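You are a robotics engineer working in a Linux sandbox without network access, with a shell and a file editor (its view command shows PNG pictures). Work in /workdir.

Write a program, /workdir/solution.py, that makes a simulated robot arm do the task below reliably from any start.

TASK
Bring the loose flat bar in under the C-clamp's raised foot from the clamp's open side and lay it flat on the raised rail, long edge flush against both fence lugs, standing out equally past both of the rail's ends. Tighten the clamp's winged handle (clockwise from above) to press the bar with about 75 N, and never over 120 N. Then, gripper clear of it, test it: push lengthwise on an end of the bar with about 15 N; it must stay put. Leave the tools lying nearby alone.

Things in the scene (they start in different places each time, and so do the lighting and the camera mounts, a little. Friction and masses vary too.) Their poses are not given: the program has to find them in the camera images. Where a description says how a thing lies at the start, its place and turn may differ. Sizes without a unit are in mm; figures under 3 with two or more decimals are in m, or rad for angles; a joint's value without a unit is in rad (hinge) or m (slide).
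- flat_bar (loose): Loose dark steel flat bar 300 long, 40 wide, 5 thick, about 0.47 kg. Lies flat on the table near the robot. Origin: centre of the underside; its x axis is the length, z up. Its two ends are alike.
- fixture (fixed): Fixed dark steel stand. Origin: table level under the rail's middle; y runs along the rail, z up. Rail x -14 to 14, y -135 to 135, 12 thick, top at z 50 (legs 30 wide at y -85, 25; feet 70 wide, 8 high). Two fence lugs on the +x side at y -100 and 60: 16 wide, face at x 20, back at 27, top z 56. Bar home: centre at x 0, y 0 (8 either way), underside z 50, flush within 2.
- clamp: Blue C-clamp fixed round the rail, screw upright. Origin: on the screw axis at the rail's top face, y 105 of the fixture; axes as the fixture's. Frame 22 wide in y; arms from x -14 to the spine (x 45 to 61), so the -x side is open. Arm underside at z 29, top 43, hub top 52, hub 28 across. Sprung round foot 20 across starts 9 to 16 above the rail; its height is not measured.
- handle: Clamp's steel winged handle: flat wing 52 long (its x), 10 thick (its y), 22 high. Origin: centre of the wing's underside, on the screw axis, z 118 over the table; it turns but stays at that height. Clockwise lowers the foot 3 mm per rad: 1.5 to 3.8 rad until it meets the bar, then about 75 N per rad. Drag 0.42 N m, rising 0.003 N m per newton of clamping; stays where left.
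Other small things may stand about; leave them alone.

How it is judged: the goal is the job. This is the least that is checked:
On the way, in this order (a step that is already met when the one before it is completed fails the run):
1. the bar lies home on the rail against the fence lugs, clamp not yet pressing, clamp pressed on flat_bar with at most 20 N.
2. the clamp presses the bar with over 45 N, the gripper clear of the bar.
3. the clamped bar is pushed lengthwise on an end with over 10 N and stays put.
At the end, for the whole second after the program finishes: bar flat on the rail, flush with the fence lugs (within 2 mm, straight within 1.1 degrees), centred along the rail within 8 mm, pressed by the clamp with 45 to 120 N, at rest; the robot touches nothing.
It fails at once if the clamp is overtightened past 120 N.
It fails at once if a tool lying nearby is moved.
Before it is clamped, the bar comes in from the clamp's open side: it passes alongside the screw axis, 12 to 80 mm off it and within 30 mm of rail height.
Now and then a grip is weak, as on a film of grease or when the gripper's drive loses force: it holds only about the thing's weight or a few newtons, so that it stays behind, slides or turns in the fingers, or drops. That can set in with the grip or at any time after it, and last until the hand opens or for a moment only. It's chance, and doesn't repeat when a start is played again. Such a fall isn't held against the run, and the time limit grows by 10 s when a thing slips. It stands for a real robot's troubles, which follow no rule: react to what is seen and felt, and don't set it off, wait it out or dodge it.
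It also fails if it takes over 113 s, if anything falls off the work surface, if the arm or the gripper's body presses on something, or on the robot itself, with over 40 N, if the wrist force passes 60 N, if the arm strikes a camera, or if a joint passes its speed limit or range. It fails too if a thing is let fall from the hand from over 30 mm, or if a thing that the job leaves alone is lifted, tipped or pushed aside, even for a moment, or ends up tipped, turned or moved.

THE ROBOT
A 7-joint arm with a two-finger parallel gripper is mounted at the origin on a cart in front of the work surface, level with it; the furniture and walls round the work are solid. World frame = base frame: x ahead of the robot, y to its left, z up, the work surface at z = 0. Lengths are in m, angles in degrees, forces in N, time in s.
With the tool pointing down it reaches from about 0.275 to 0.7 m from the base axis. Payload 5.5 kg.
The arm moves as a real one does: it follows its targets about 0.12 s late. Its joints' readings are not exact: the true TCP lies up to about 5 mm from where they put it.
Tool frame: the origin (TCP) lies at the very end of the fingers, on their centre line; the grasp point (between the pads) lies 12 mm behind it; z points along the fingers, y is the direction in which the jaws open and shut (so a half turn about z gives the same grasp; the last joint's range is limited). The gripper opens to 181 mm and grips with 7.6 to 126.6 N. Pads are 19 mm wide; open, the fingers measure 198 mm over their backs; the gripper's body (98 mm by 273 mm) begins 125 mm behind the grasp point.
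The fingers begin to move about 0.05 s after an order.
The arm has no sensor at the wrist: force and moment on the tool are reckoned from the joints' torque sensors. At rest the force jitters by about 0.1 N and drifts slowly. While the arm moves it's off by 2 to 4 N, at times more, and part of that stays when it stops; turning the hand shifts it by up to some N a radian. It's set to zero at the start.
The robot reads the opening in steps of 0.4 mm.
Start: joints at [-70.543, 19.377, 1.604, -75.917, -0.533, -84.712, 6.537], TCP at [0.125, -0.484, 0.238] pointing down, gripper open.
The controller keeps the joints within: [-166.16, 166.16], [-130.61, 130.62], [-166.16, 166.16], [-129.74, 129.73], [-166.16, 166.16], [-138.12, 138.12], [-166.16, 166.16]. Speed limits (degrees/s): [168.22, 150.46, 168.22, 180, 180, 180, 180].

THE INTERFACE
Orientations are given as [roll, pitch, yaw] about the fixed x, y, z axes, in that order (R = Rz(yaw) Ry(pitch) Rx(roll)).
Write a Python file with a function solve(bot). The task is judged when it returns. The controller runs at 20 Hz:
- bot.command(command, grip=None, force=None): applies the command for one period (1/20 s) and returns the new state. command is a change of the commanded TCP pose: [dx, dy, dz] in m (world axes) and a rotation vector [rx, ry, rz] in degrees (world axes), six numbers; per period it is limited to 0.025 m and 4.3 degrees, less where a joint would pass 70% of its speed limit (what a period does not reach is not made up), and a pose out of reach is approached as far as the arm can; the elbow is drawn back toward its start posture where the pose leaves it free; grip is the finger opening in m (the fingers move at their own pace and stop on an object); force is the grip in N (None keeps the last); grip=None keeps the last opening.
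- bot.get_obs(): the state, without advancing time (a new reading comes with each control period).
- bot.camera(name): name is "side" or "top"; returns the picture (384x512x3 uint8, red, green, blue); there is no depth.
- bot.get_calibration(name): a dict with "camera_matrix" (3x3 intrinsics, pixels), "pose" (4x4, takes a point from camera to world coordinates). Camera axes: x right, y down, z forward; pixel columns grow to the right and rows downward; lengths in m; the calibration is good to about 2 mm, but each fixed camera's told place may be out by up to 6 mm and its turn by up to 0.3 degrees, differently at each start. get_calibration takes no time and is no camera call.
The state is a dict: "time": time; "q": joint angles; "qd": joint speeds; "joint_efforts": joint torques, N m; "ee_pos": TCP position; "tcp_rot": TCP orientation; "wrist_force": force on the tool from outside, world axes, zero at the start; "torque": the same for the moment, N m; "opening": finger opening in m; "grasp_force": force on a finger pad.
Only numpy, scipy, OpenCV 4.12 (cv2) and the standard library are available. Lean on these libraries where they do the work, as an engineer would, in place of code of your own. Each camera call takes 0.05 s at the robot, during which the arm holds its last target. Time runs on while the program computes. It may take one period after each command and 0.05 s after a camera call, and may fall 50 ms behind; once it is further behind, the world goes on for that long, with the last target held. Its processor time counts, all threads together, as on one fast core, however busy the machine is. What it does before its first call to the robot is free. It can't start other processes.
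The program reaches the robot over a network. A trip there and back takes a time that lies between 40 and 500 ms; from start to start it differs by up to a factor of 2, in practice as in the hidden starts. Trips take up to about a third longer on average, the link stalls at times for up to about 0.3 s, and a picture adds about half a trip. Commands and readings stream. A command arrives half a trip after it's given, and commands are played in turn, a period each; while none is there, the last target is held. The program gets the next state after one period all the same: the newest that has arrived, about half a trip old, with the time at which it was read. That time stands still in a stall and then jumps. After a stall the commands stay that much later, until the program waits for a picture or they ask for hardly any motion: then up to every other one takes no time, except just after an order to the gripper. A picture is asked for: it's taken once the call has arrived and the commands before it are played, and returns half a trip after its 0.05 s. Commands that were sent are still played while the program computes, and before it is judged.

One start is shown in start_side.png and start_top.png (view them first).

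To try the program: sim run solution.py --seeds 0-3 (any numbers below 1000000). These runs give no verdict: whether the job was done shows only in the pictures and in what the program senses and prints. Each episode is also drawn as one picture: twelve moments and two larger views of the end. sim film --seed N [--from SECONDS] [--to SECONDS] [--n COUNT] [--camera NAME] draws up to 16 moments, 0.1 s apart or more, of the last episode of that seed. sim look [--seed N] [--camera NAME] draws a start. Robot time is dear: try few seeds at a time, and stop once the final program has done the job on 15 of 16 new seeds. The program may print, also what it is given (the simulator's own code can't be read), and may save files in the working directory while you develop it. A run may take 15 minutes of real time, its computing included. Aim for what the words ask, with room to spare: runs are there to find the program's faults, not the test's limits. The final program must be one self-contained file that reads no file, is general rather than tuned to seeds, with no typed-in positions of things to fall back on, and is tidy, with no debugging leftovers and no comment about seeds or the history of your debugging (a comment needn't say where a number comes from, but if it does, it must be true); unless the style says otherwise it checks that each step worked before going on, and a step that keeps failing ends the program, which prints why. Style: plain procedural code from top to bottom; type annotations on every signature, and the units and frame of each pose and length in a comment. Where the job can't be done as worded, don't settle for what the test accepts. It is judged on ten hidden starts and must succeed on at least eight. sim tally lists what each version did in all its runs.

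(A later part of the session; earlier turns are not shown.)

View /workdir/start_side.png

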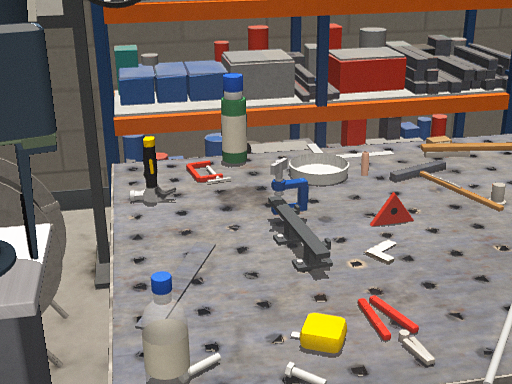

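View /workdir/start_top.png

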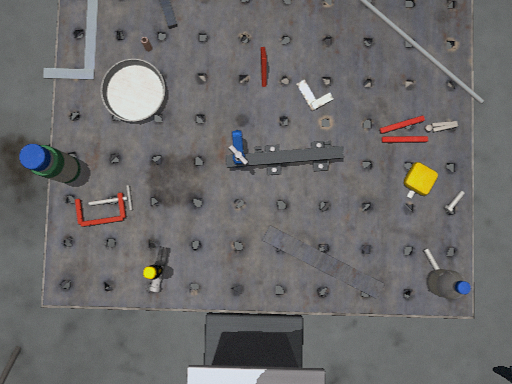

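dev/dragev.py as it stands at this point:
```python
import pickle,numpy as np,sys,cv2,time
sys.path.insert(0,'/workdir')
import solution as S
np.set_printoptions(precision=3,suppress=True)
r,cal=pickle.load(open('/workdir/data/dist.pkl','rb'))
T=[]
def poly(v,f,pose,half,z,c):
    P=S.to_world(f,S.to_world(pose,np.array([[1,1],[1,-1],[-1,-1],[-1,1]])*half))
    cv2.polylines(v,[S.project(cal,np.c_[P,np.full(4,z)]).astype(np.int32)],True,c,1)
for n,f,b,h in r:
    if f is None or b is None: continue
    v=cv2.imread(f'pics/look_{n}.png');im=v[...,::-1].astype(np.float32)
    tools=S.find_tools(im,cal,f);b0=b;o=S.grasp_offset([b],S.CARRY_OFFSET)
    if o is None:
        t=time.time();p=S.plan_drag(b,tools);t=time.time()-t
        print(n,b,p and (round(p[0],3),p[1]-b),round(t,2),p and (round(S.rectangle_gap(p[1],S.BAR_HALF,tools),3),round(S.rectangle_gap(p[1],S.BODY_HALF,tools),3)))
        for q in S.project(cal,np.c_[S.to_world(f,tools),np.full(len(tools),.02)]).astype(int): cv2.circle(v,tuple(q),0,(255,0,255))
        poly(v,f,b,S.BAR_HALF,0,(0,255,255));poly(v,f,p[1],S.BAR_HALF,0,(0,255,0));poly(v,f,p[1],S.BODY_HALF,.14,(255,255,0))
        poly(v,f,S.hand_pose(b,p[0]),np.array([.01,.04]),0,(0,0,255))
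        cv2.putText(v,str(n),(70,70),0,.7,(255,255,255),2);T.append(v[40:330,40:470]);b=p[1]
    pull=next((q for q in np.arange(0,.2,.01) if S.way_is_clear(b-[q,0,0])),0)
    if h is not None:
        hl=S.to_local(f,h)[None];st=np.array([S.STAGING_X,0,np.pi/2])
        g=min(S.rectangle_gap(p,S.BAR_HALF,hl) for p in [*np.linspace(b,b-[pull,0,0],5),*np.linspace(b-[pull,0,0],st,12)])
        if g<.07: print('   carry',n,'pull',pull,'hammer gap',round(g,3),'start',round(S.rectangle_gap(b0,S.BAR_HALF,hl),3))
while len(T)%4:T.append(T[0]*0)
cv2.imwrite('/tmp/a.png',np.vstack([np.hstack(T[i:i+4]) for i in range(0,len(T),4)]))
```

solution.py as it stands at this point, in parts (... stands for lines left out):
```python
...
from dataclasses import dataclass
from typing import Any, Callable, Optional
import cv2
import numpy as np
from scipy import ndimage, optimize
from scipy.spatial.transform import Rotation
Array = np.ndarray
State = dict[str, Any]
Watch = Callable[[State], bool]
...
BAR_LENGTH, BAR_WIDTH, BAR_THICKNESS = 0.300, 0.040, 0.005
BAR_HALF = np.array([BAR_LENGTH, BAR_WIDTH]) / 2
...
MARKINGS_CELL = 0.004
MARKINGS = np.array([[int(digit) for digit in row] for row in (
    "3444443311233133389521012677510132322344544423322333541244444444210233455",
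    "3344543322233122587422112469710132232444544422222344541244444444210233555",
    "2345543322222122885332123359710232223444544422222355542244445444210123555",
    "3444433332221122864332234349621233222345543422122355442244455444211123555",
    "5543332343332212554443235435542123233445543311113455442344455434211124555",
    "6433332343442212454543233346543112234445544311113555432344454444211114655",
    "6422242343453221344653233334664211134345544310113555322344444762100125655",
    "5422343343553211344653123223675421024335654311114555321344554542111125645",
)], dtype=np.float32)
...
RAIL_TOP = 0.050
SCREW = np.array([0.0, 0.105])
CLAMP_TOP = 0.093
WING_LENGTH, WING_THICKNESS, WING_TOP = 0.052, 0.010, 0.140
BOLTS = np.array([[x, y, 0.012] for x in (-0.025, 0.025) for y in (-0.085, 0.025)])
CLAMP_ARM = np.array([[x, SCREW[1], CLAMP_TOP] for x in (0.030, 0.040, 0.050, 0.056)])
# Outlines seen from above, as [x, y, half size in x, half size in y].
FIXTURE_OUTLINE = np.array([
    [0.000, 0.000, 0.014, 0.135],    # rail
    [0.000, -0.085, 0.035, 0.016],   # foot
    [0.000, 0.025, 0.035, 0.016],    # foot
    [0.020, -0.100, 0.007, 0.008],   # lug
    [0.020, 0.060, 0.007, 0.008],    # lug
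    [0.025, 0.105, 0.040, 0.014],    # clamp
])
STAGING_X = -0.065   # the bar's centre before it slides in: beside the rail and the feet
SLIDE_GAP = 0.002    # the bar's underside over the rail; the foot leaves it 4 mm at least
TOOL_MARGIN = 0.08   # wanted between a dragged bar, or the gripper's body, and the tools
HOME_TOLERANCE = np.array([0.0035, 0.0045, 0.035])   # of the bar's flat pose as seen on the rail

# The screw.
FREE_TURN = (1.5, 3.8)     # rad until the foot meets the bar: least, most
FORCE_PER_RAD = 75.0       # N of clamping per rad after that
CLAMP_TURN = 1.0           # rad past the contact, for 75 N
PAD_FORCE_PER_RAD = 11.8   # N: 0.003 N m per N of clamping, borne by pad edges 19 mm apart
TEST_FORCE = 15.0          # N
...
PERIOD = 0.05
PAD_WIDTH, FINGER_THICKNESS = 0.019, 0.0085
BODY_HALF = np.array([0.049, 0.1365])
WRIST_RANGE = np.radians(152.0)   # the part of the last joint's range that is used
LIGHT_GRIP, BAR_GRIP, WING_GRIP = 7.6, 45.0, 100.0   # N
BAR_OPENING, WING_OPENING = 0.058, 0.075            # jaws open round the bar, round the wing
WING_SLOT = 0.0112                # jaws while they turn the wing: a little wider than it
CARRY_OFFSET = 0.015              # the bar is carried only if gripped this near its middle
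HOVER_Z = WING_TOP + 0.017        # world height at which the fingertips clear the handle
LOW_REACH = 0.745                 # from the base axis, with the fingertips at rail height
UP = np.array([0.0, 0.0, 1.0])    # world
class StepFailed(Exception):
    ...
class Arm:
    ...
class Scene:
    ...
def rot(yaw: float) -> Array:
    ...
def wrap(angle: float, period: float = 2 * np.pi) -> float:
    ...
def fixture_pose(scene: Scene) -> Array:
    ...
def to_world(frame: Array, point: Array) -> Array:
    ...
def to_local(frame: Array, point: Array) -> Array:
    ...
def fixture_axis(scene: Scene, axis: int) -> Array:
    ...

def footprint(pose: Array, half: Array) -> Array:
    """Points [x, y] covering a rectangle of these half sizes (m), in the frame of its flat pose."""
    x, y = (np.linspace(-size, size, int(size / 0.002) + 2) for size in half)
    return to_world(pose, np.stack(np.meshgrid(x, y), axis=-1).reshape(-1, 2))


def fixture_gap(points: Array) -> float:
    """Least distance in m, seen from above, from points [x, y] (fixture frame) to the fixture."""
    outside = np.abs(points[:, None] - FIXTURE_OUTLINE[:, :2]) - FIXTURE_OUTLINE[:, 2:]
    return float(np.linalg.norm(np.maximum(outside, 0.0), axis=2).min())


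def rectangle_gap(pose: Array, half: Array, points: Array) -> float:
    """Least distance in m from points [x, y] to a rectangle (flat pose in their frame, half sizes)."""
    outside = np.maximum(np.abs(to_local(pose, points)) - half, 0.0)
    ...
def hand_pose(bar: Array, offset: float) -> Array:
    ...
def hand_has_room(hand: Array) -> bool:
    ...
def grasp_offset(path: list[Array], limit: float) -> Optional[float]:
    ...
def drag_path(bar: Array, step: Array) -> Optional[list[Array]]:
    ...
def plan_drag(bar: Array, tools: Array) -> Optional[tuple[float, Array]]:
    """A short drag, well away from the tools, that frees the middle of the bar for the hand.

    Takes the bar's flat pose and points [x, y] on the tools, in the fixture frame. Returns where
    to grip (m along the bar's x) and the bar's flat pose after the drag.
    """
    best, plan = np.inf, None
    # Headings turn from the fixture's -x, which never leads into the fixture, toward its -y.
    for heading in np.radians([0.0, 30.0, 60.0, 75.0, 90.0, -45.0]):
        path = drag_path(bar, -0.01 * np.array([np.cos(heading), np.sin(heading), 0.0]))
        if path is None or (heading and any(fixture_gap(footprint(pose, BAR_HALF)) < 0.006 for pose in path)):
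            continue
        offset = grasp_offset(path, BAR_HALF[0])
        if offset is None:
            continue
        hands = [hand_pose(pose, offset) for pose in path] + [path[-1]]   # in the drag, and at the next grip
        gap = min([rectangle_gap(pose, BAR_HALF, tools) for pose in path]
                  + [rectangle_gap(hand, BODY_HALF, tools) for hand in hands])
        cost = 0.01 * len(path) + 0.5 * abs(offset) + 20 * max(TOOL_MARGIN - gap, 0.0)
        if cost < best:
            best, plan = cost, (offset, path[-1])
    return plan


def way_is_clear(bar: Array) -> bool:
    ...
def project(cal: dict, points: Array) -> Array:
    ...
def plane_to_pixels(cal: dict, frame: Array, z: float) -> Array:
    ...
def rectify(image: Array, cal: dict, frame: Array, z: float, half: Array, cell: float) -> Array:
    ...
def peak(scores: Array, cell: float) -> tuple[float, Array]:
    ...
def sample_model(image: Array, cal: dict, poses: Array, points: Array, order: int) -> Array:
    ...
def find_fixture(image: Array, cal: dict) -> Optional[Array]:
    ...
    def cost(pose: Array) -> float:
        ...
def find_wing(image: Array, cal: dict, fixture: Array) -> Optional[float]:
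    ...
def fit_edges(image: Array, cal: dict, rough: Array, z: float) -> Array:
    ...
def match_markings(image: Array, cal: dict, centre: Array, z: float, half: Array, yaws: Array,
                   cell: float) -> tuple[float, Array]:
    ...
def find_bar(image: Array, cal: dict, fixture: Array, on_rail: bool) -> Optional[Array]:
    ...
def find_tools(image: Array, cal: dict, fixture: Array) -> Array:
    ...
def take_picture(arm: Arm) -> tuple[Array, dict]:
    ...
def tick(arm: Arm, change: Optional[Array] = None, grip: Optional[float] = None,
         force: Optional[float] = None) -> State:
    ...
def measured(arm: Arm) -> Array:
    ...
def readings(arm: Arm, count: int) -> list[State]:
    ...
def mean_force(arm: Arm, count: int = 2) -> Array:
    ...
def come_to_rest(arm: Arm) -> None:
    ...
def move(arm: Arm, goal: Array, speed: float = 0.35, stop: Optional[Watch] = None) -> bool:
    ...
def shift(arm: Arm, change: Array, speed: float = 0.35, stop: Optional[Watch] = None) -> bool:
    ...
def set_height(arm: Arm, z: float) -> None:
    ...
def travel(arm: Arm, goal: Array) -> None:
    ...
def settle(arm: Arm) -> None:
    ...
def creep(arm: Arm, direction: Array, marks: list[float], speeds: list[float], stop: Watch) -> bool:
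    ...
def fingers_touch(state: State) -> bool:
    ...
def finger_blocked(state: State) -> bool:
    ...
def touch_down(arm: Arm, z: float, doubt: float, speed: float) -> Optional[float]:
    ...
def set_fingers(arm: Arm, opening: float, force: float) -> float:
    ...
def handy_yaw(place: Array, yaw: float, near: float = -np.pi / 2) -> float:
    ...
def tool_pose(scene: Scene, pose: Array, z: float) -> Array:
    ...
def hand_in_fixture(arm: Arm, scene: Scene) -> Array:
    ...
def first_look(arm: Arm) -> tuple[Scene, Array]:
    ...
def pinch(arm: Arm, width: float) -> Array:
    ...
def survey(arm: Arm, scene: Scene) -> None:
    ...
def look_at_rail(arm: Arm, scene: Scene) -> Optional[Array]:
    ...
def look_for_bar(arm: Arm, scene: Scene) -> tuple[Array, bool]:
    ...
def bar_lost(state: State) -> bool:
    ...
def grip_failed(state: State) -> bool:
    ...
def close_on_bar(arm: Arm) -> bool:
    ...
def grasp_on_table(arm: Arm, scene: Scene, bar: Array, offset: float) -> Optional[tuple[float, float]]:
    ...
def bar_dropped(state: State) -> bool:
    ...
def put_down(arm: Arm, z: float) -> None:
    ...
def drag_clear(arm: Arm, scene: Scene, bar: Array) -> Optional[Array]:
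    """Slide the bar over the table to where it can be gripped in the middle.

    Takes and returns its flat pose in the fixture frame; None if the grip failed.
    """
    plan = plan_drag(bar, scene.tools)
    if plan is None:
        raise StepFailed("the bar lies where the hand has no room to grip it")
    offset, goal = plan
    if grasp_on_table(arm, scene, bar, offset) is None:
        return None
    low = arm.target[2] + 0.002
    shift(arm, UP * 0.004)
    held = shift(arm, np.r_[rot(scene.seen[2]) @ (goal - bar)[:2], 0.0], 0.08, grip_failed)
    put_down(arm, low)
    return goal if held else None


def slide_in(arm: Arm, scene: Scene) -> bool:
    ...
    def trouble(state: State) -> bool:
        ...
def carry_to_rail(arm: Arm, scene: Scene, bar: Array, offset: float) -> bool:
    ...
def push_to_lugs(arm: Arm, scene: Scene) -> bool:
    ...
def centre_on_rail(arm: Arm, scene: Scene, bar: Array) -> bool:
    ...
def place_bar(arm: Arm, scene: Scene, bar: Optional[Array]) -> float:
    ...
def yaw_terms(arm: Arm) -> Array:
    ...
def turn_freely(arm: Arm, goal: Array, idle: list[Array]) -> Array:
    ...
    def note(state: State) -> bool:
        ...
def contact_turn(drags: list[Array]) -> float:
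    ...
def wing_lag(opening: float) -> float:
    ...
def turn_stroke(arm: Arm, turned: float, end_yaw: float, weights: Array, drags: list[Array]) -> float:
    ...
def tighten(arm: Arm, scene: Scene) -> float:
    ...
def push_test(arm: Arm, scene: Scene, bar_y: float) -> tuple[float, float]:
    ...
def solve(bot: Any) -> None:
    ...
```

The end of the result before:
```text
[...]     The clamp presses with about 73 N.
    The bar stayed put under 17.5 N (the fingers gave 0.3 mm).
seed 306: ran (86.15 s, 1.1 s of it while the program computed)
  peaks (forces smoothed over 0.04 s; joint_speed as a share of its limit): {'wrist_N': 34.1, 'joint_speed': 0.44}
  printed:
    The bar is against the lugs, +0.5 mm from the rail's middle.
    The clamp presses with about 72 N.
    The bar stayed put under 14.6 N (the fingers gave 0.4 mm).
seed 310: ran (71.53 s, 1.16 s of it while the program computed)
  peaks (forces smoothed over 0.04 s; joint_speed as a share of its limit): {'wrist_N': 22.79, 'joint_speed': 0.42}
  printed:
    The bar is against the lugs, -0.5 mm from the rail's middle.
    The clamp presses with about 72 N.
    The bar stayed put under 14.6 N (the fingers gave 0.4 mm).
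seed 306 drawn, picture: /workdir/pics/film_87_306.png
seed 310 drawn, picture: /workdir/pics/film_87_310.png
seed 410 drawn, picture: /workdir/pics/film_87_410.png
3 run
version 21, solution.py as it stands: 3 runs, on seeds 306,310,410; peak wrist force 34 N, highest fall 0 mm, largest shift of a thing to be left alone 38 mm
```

```bash
cd /workdir && cat > dev/diff.sh <<'E'
for s in "$@"; do p=$(sim film --seed $s --from 0 --n 2 --camera top | sed 's/picture: //'); cp $p /tmp/se_top_$s.png; done
python3 - "$@" <<'F'
import cv2,numpy as np,sys
T=[]
for s in sys.argv[1:]:
    im=cv2.imread(f'/tmp/se_top_{s}.png').astype(int);h,w,_=im.shape
    d=np.clip(np.abs(im[:,:w//2]-im[:,w//2:]).max(2)*4,0,255).astype(np.uint8)
    d=cv2.cvtColor(d,cv2.COLOR_GRAY2BGR);cv2.putText(d,s,(5,40),0,1,(0,0,255),2)
    T.append(cv2.resize(d,(480,360),interpolation=cv2.INTER_AREA))
while len(T)%4:T.append(T[0]*0)
cv2.imwrite('/tmp/diff_top.png',np.vstack([np.hstack(T[i:i+4]) for i in range(0,len(T),4)]))
F
E
sh dev/diff.sh 410 306 310
```

View /tmp/diff_top.png

View /workdir/pics/film_87_306.png

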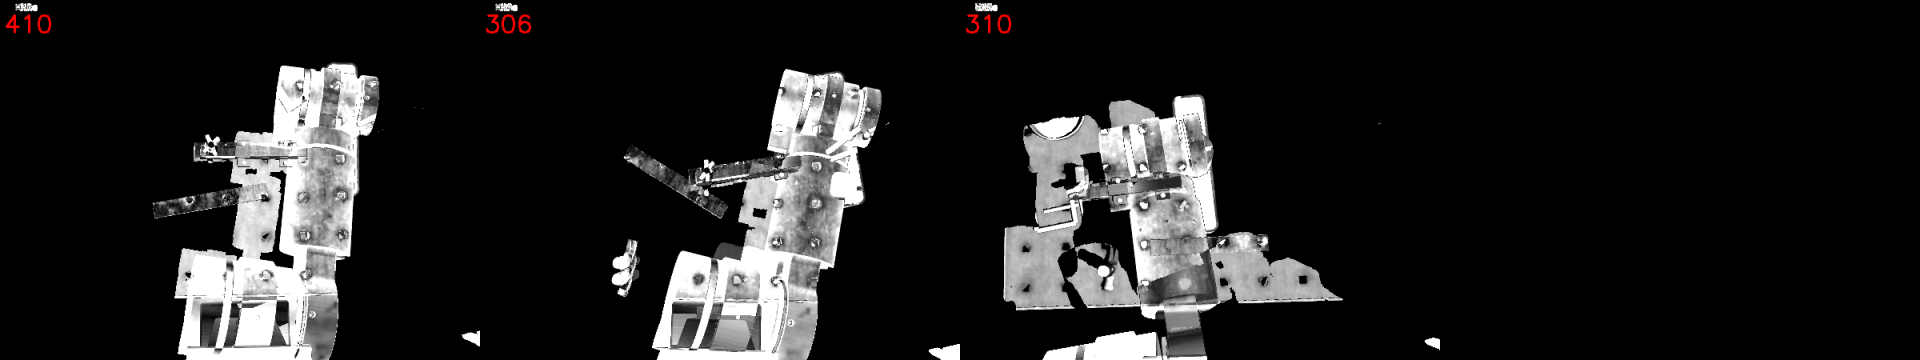

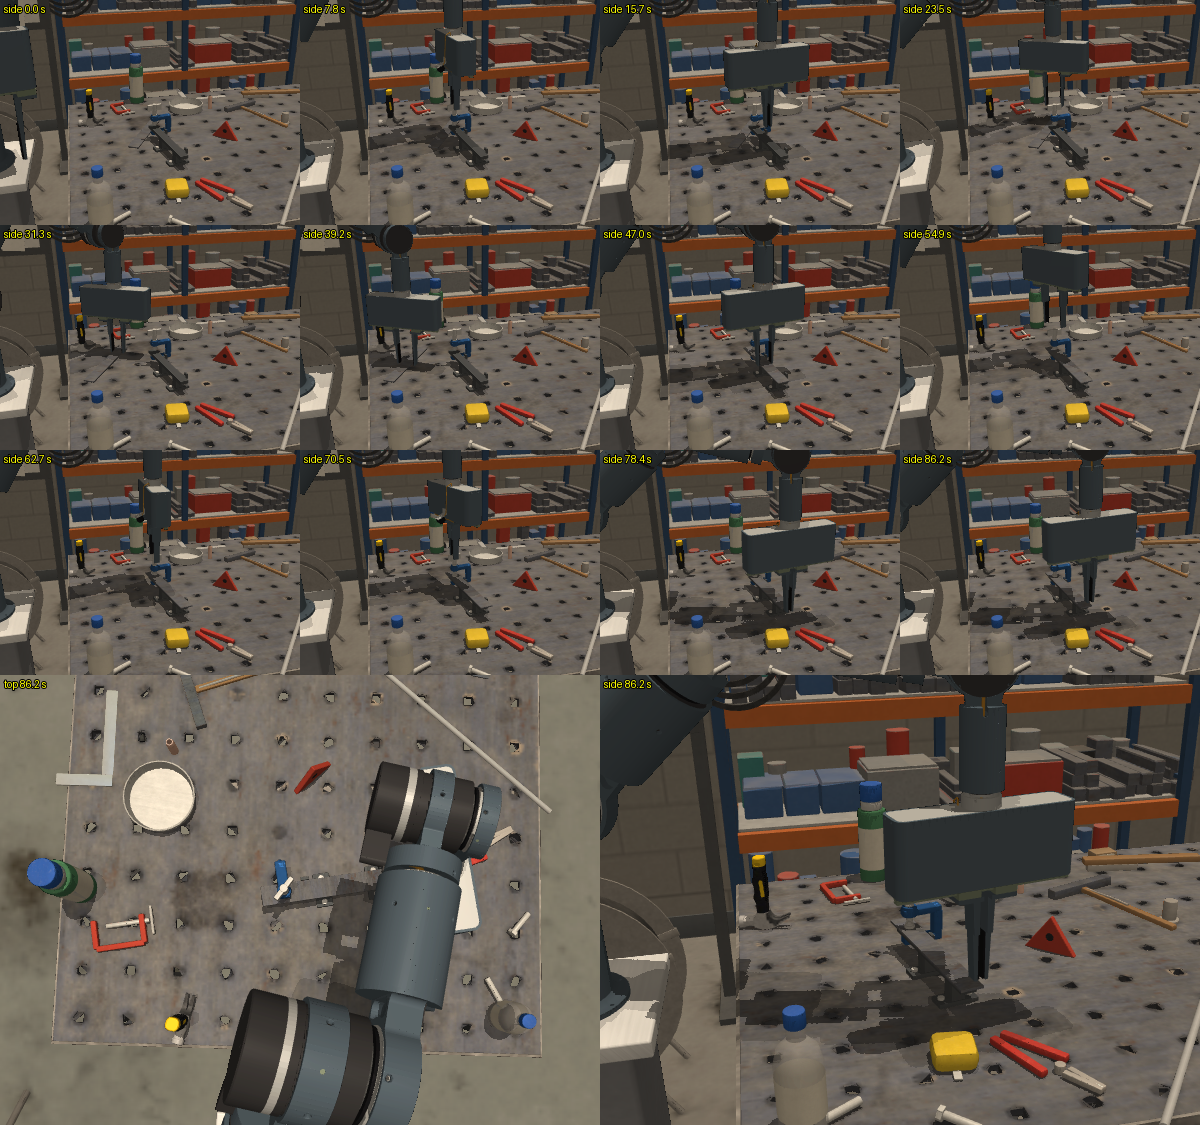

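```bash
cd /workdir && python3 - <<'E'
s=open('solution.py').read()
def rep(a,b):
    global s
    assert s.count(a)==1,a
    s=s.replace(a,b)
rep('''FIXTURE_OUTLINE = np.array([
    [0.000, 0.000, 0.014, 0.135],    # rail
    [0.000, -0.085, 0.035, 0.016],   # foot
    [0.000, 0.025, 0.035, 0.016],    # foot
''','''FEET_OUTLINE = np.array([[0.0, -0.085, 0.035, 0.016], [0.0, 0.025, 0.035, 0.016]])
FIXTURE_OUTLINE = np.array([
    *FEET_OUTLINE,
    [0.000, 0.000, 0.014, 0.135],    # rail
''')
rep('''def fixture_gap(points: Array) -> float:
    """Least distance in m, seen from above, from points [x, y] (fixture frame) to the fixture."""
    outside = np.abs(points[:, None] - FIXTURE_OUTLINE[:, :2]) - FIXTURE_OUTLINE[:, 2:]
''','''def fixture_gap(points: Array, outline: Array = FIXTURE_OUTLINE) -> float:
    """Least distance in m, seen from above, from points [x, y] (fixture frame) to the fixture."""
    outside = np.abs(points[:, None] - outline[:, :2]) - outline[:, 2:]
''')
rep('''TOOL_MARGIN = 0.08   # wanted between a dragged bar, or the gripper's body, and the tools''',
'''TOOL_MARGIN = (0.025, 0.08)   # from a dragged bar, or the gripper's body, to the tools: least, wanted''')
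rep('''    # Headings turn from the fixture's -x, which never leads into the fixture, toward its -y.
    for heading in np.radians([0.0, 30.0, 60.0, 75.0, 90.0, -45.0]):
''','''    for heading in np.radians(np.arange(-45.0, 106.0, 15.0)):   # from the fixture's -x toward its -y
''')
rep('''        if path is None or (heading and any(fixture_gap(footprint(pose, BAR_HALF)) < 0.006 for pose in path)):
''','''        if path is None or any(fixture_gap(footprint(pose, BAR_HALF), FEET_OUTLINE) < 0.006 for pose in path[1:]):
''')
rep("max(TOOL_MARGIN - gap, 0.0)\n        if cost < best:","max(TOOL_MARGIN[1] - gap, 0.0)\n        if gap > TOOL_MARGIN[0] and cost < best:")
rep("    to grip (m along the bar's x) and the bar's flat pose after the drag.","    to grip (m along the bar's x) and the bar's flat pose after the drag; None if there is no way.")
rep('"the bar lies where the hand has no room to grip it"','"the bar cannot be gripped and moved clear of the fixture and the tools"')
open('solution.py','w').write(s)
E
python3 -m pyflakes solution.py; awk 'length>115' solution.py; python3 dev/dragev.py
cat > dev/dragmc.py <<'E'
import pickle,numpy as np,sys,cv2
sys.path.insert(0,'/workdir')
import solution as S
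from multiprocessing import Pool
np.set_printoptions(precision=3,suppress=True)
r,cal=pickle.load(open('/workdir/data/dist.pkl','rb'))
ok=[x for x in r if x[1] is not None and x[2] is not None]
W=[np.r_[S.to_world(f,b[:2]),f[2]+b[2]] for n,f,b,h in ok]
def one(k):
    n,f,_,h=ok[k];out=[]
    tools=S.find_tools(cv2.imread(f'pics/look_{n}.png')[...,::-1].astype(np.float32),cal,f)
    for w in W[k%3::3]:
        b=np.r_[S.to_local(f,w),w[2]-f[2]]
        if b[0]>0 or S.fixture_gap(S.footprint(b,S.BAR_HALF),S.FEET_OUTLINE)<.015 or S.rectangle_gap(b,S.BAR_HALF,tools)<.06: continue
        hl=None if h is None else S.to_local(f,h)[None]
        o=S.grasp_offset([b],S.CARRY_OFFSET)
        if o is not None: out.append((n,0,1 if hl is None else S.rectangle_gap(S.hand_pose(b,o),S.BODY_HALF,hl),b));continue
        p=S.plan_drag(b,tools)
        if p is None: out.append((n,2,1,b));continue
        g=1 if hl is None else min([S.rectangle_gap(S.hand_pose(q,p[0]),S.BODY_HALF,hl) for q in np.linspace(b,p[1],8)]+[S.rectangle_gap(p[1],S.BODY_HALF,hl)])
        out.append((n,1,g,b))
    return out
o=sum(Pool(8).map(one,range(len(ok))),[])
k=np.array([x[1] for x in o]);g=np.array([x[2] for x in o])
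print(len(o),np.bincount(k),'direct body<15mm',((k==0)&(g<.015)).sum(),'drag body<15mm',((k==1)&(g<.015)).sum(),np.sort(g[k==1])[:5])
for x in o:
    if x[1]==2: print(x[0],x[3])
E
python3 dev/dragmc.py
```

```text
37 [-0.166  0.085  1.493] (-0.032, array([-0.014,  0.014,  0.   ])) 0.05 (0.13, 0.125)
48 [-0.136  0.07   1.689] (-0.064, array([-0.04,  0.  ,  0.  ])) 0.11 (0.082, 0.179)
50 [-0.079  0.113  1.327] (-0.072, array([-0.035, -0.061,  0.   ])) 0.16 (0.121, 0.145)
53 [-0.074  0.16   1.146] (-0.1, array([-0.05 , -0.087,  0.   ])) 0.19 (0.172, 0.147)
62 [-0.135  0.035  1.804] (-0.044, array([-0.029, -0.008,  0.   ])) 0.08 (0.144, 0.11)
73 [-0.136  0.062  1.909] (0.076, array([-0.035, -0.02 ,  0.   ])) 0.14 (0.177, 0.12)
82 [-0.147  0.067  1.526] (-0.036, array([-0.029, -0.008,  0.   ])) 0.06 (0.164, 0.129)
86 [-0.165  0.088  1.879] (0.032, array([-0.017, -0.01 ,  0.   ])) 0.06 (0.054, 0.087)
87 [-0.167  0.104  1.347] (-0.028, array([-0.014,  0.014,  0.   ])) 0.05 (0.083, 0.163)
   carry 94 pull 0.0 hammer gap 0.044 start 0.193
96 [-0.088  0.118  1.155] (-0.06, array([-0.016, -0.058,  0.   ])) 0.14 (0.195, 0.112)
110 [-0.121  0.04   1.665] (-0.028, array([-0.015, -0.026,  0.   ])) 0.06 (0.129, 0.076)
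126 [-0.108  0.062  1.558] (-0.036, array([-0.02 , -0.035,  0.   ])) 0.09 (0.127, 0.126)
127 [-0.124  0.096  1.176] (-0.024, array([-0.029, -0.008,  0.   ])) 0.05 (0.205, 0.156)
130 [-0.14   0.085  1.229] (-0.016, array([-0.02,  0.  ,  0.  ])) 0.03 (0.149, 0.116)
132 [-0.155  0.105  1.806] (0.044, array([-0.026,  0.015,  0.   ])) 0.1 (0.132, 0.199)
   carry 133 pull 0.04 hammer gap 0.061 start 0.181
136 [-0.088  0.154  1.03 ] (-0.08, array([-0.069,  0.04 ,  0.   ])) 0.15 (0.107, 0.139)
141 [-0.115  0.124  1.231] (-0.06, array([-0.03 , -0.052,  0.   ])) 0.11 (0.116, 0.14)
143 [-0.001  0.189  0.864] (-0.144, array([-0.13 , -0.075,  0.   ])) 0.21 (0.155, 0.106)
   carry 147 pull 0.0 hammer gap 0.059 start 0.101
152 [-0.14   0.027  1.864] (-0.04, array([-0.026,  0.015,  0.   ])) 0.06 (0.083, 0.082)
154 [-0.096  0.08   1.472] (-0.048, array([-0.025, -0.043,  0.   ])) 0.11 (0.126, 0.17)
157 [-0.123  0.11   1.744] (-0.108, array([-0.028, -0.106,  0.   ])) 0.16 (0.129, 0.132)
3243 [2863  380] direct body<15mm 3 drag body<15mm 0 [0.041 0.059 0.059 0.06  0.064]
```

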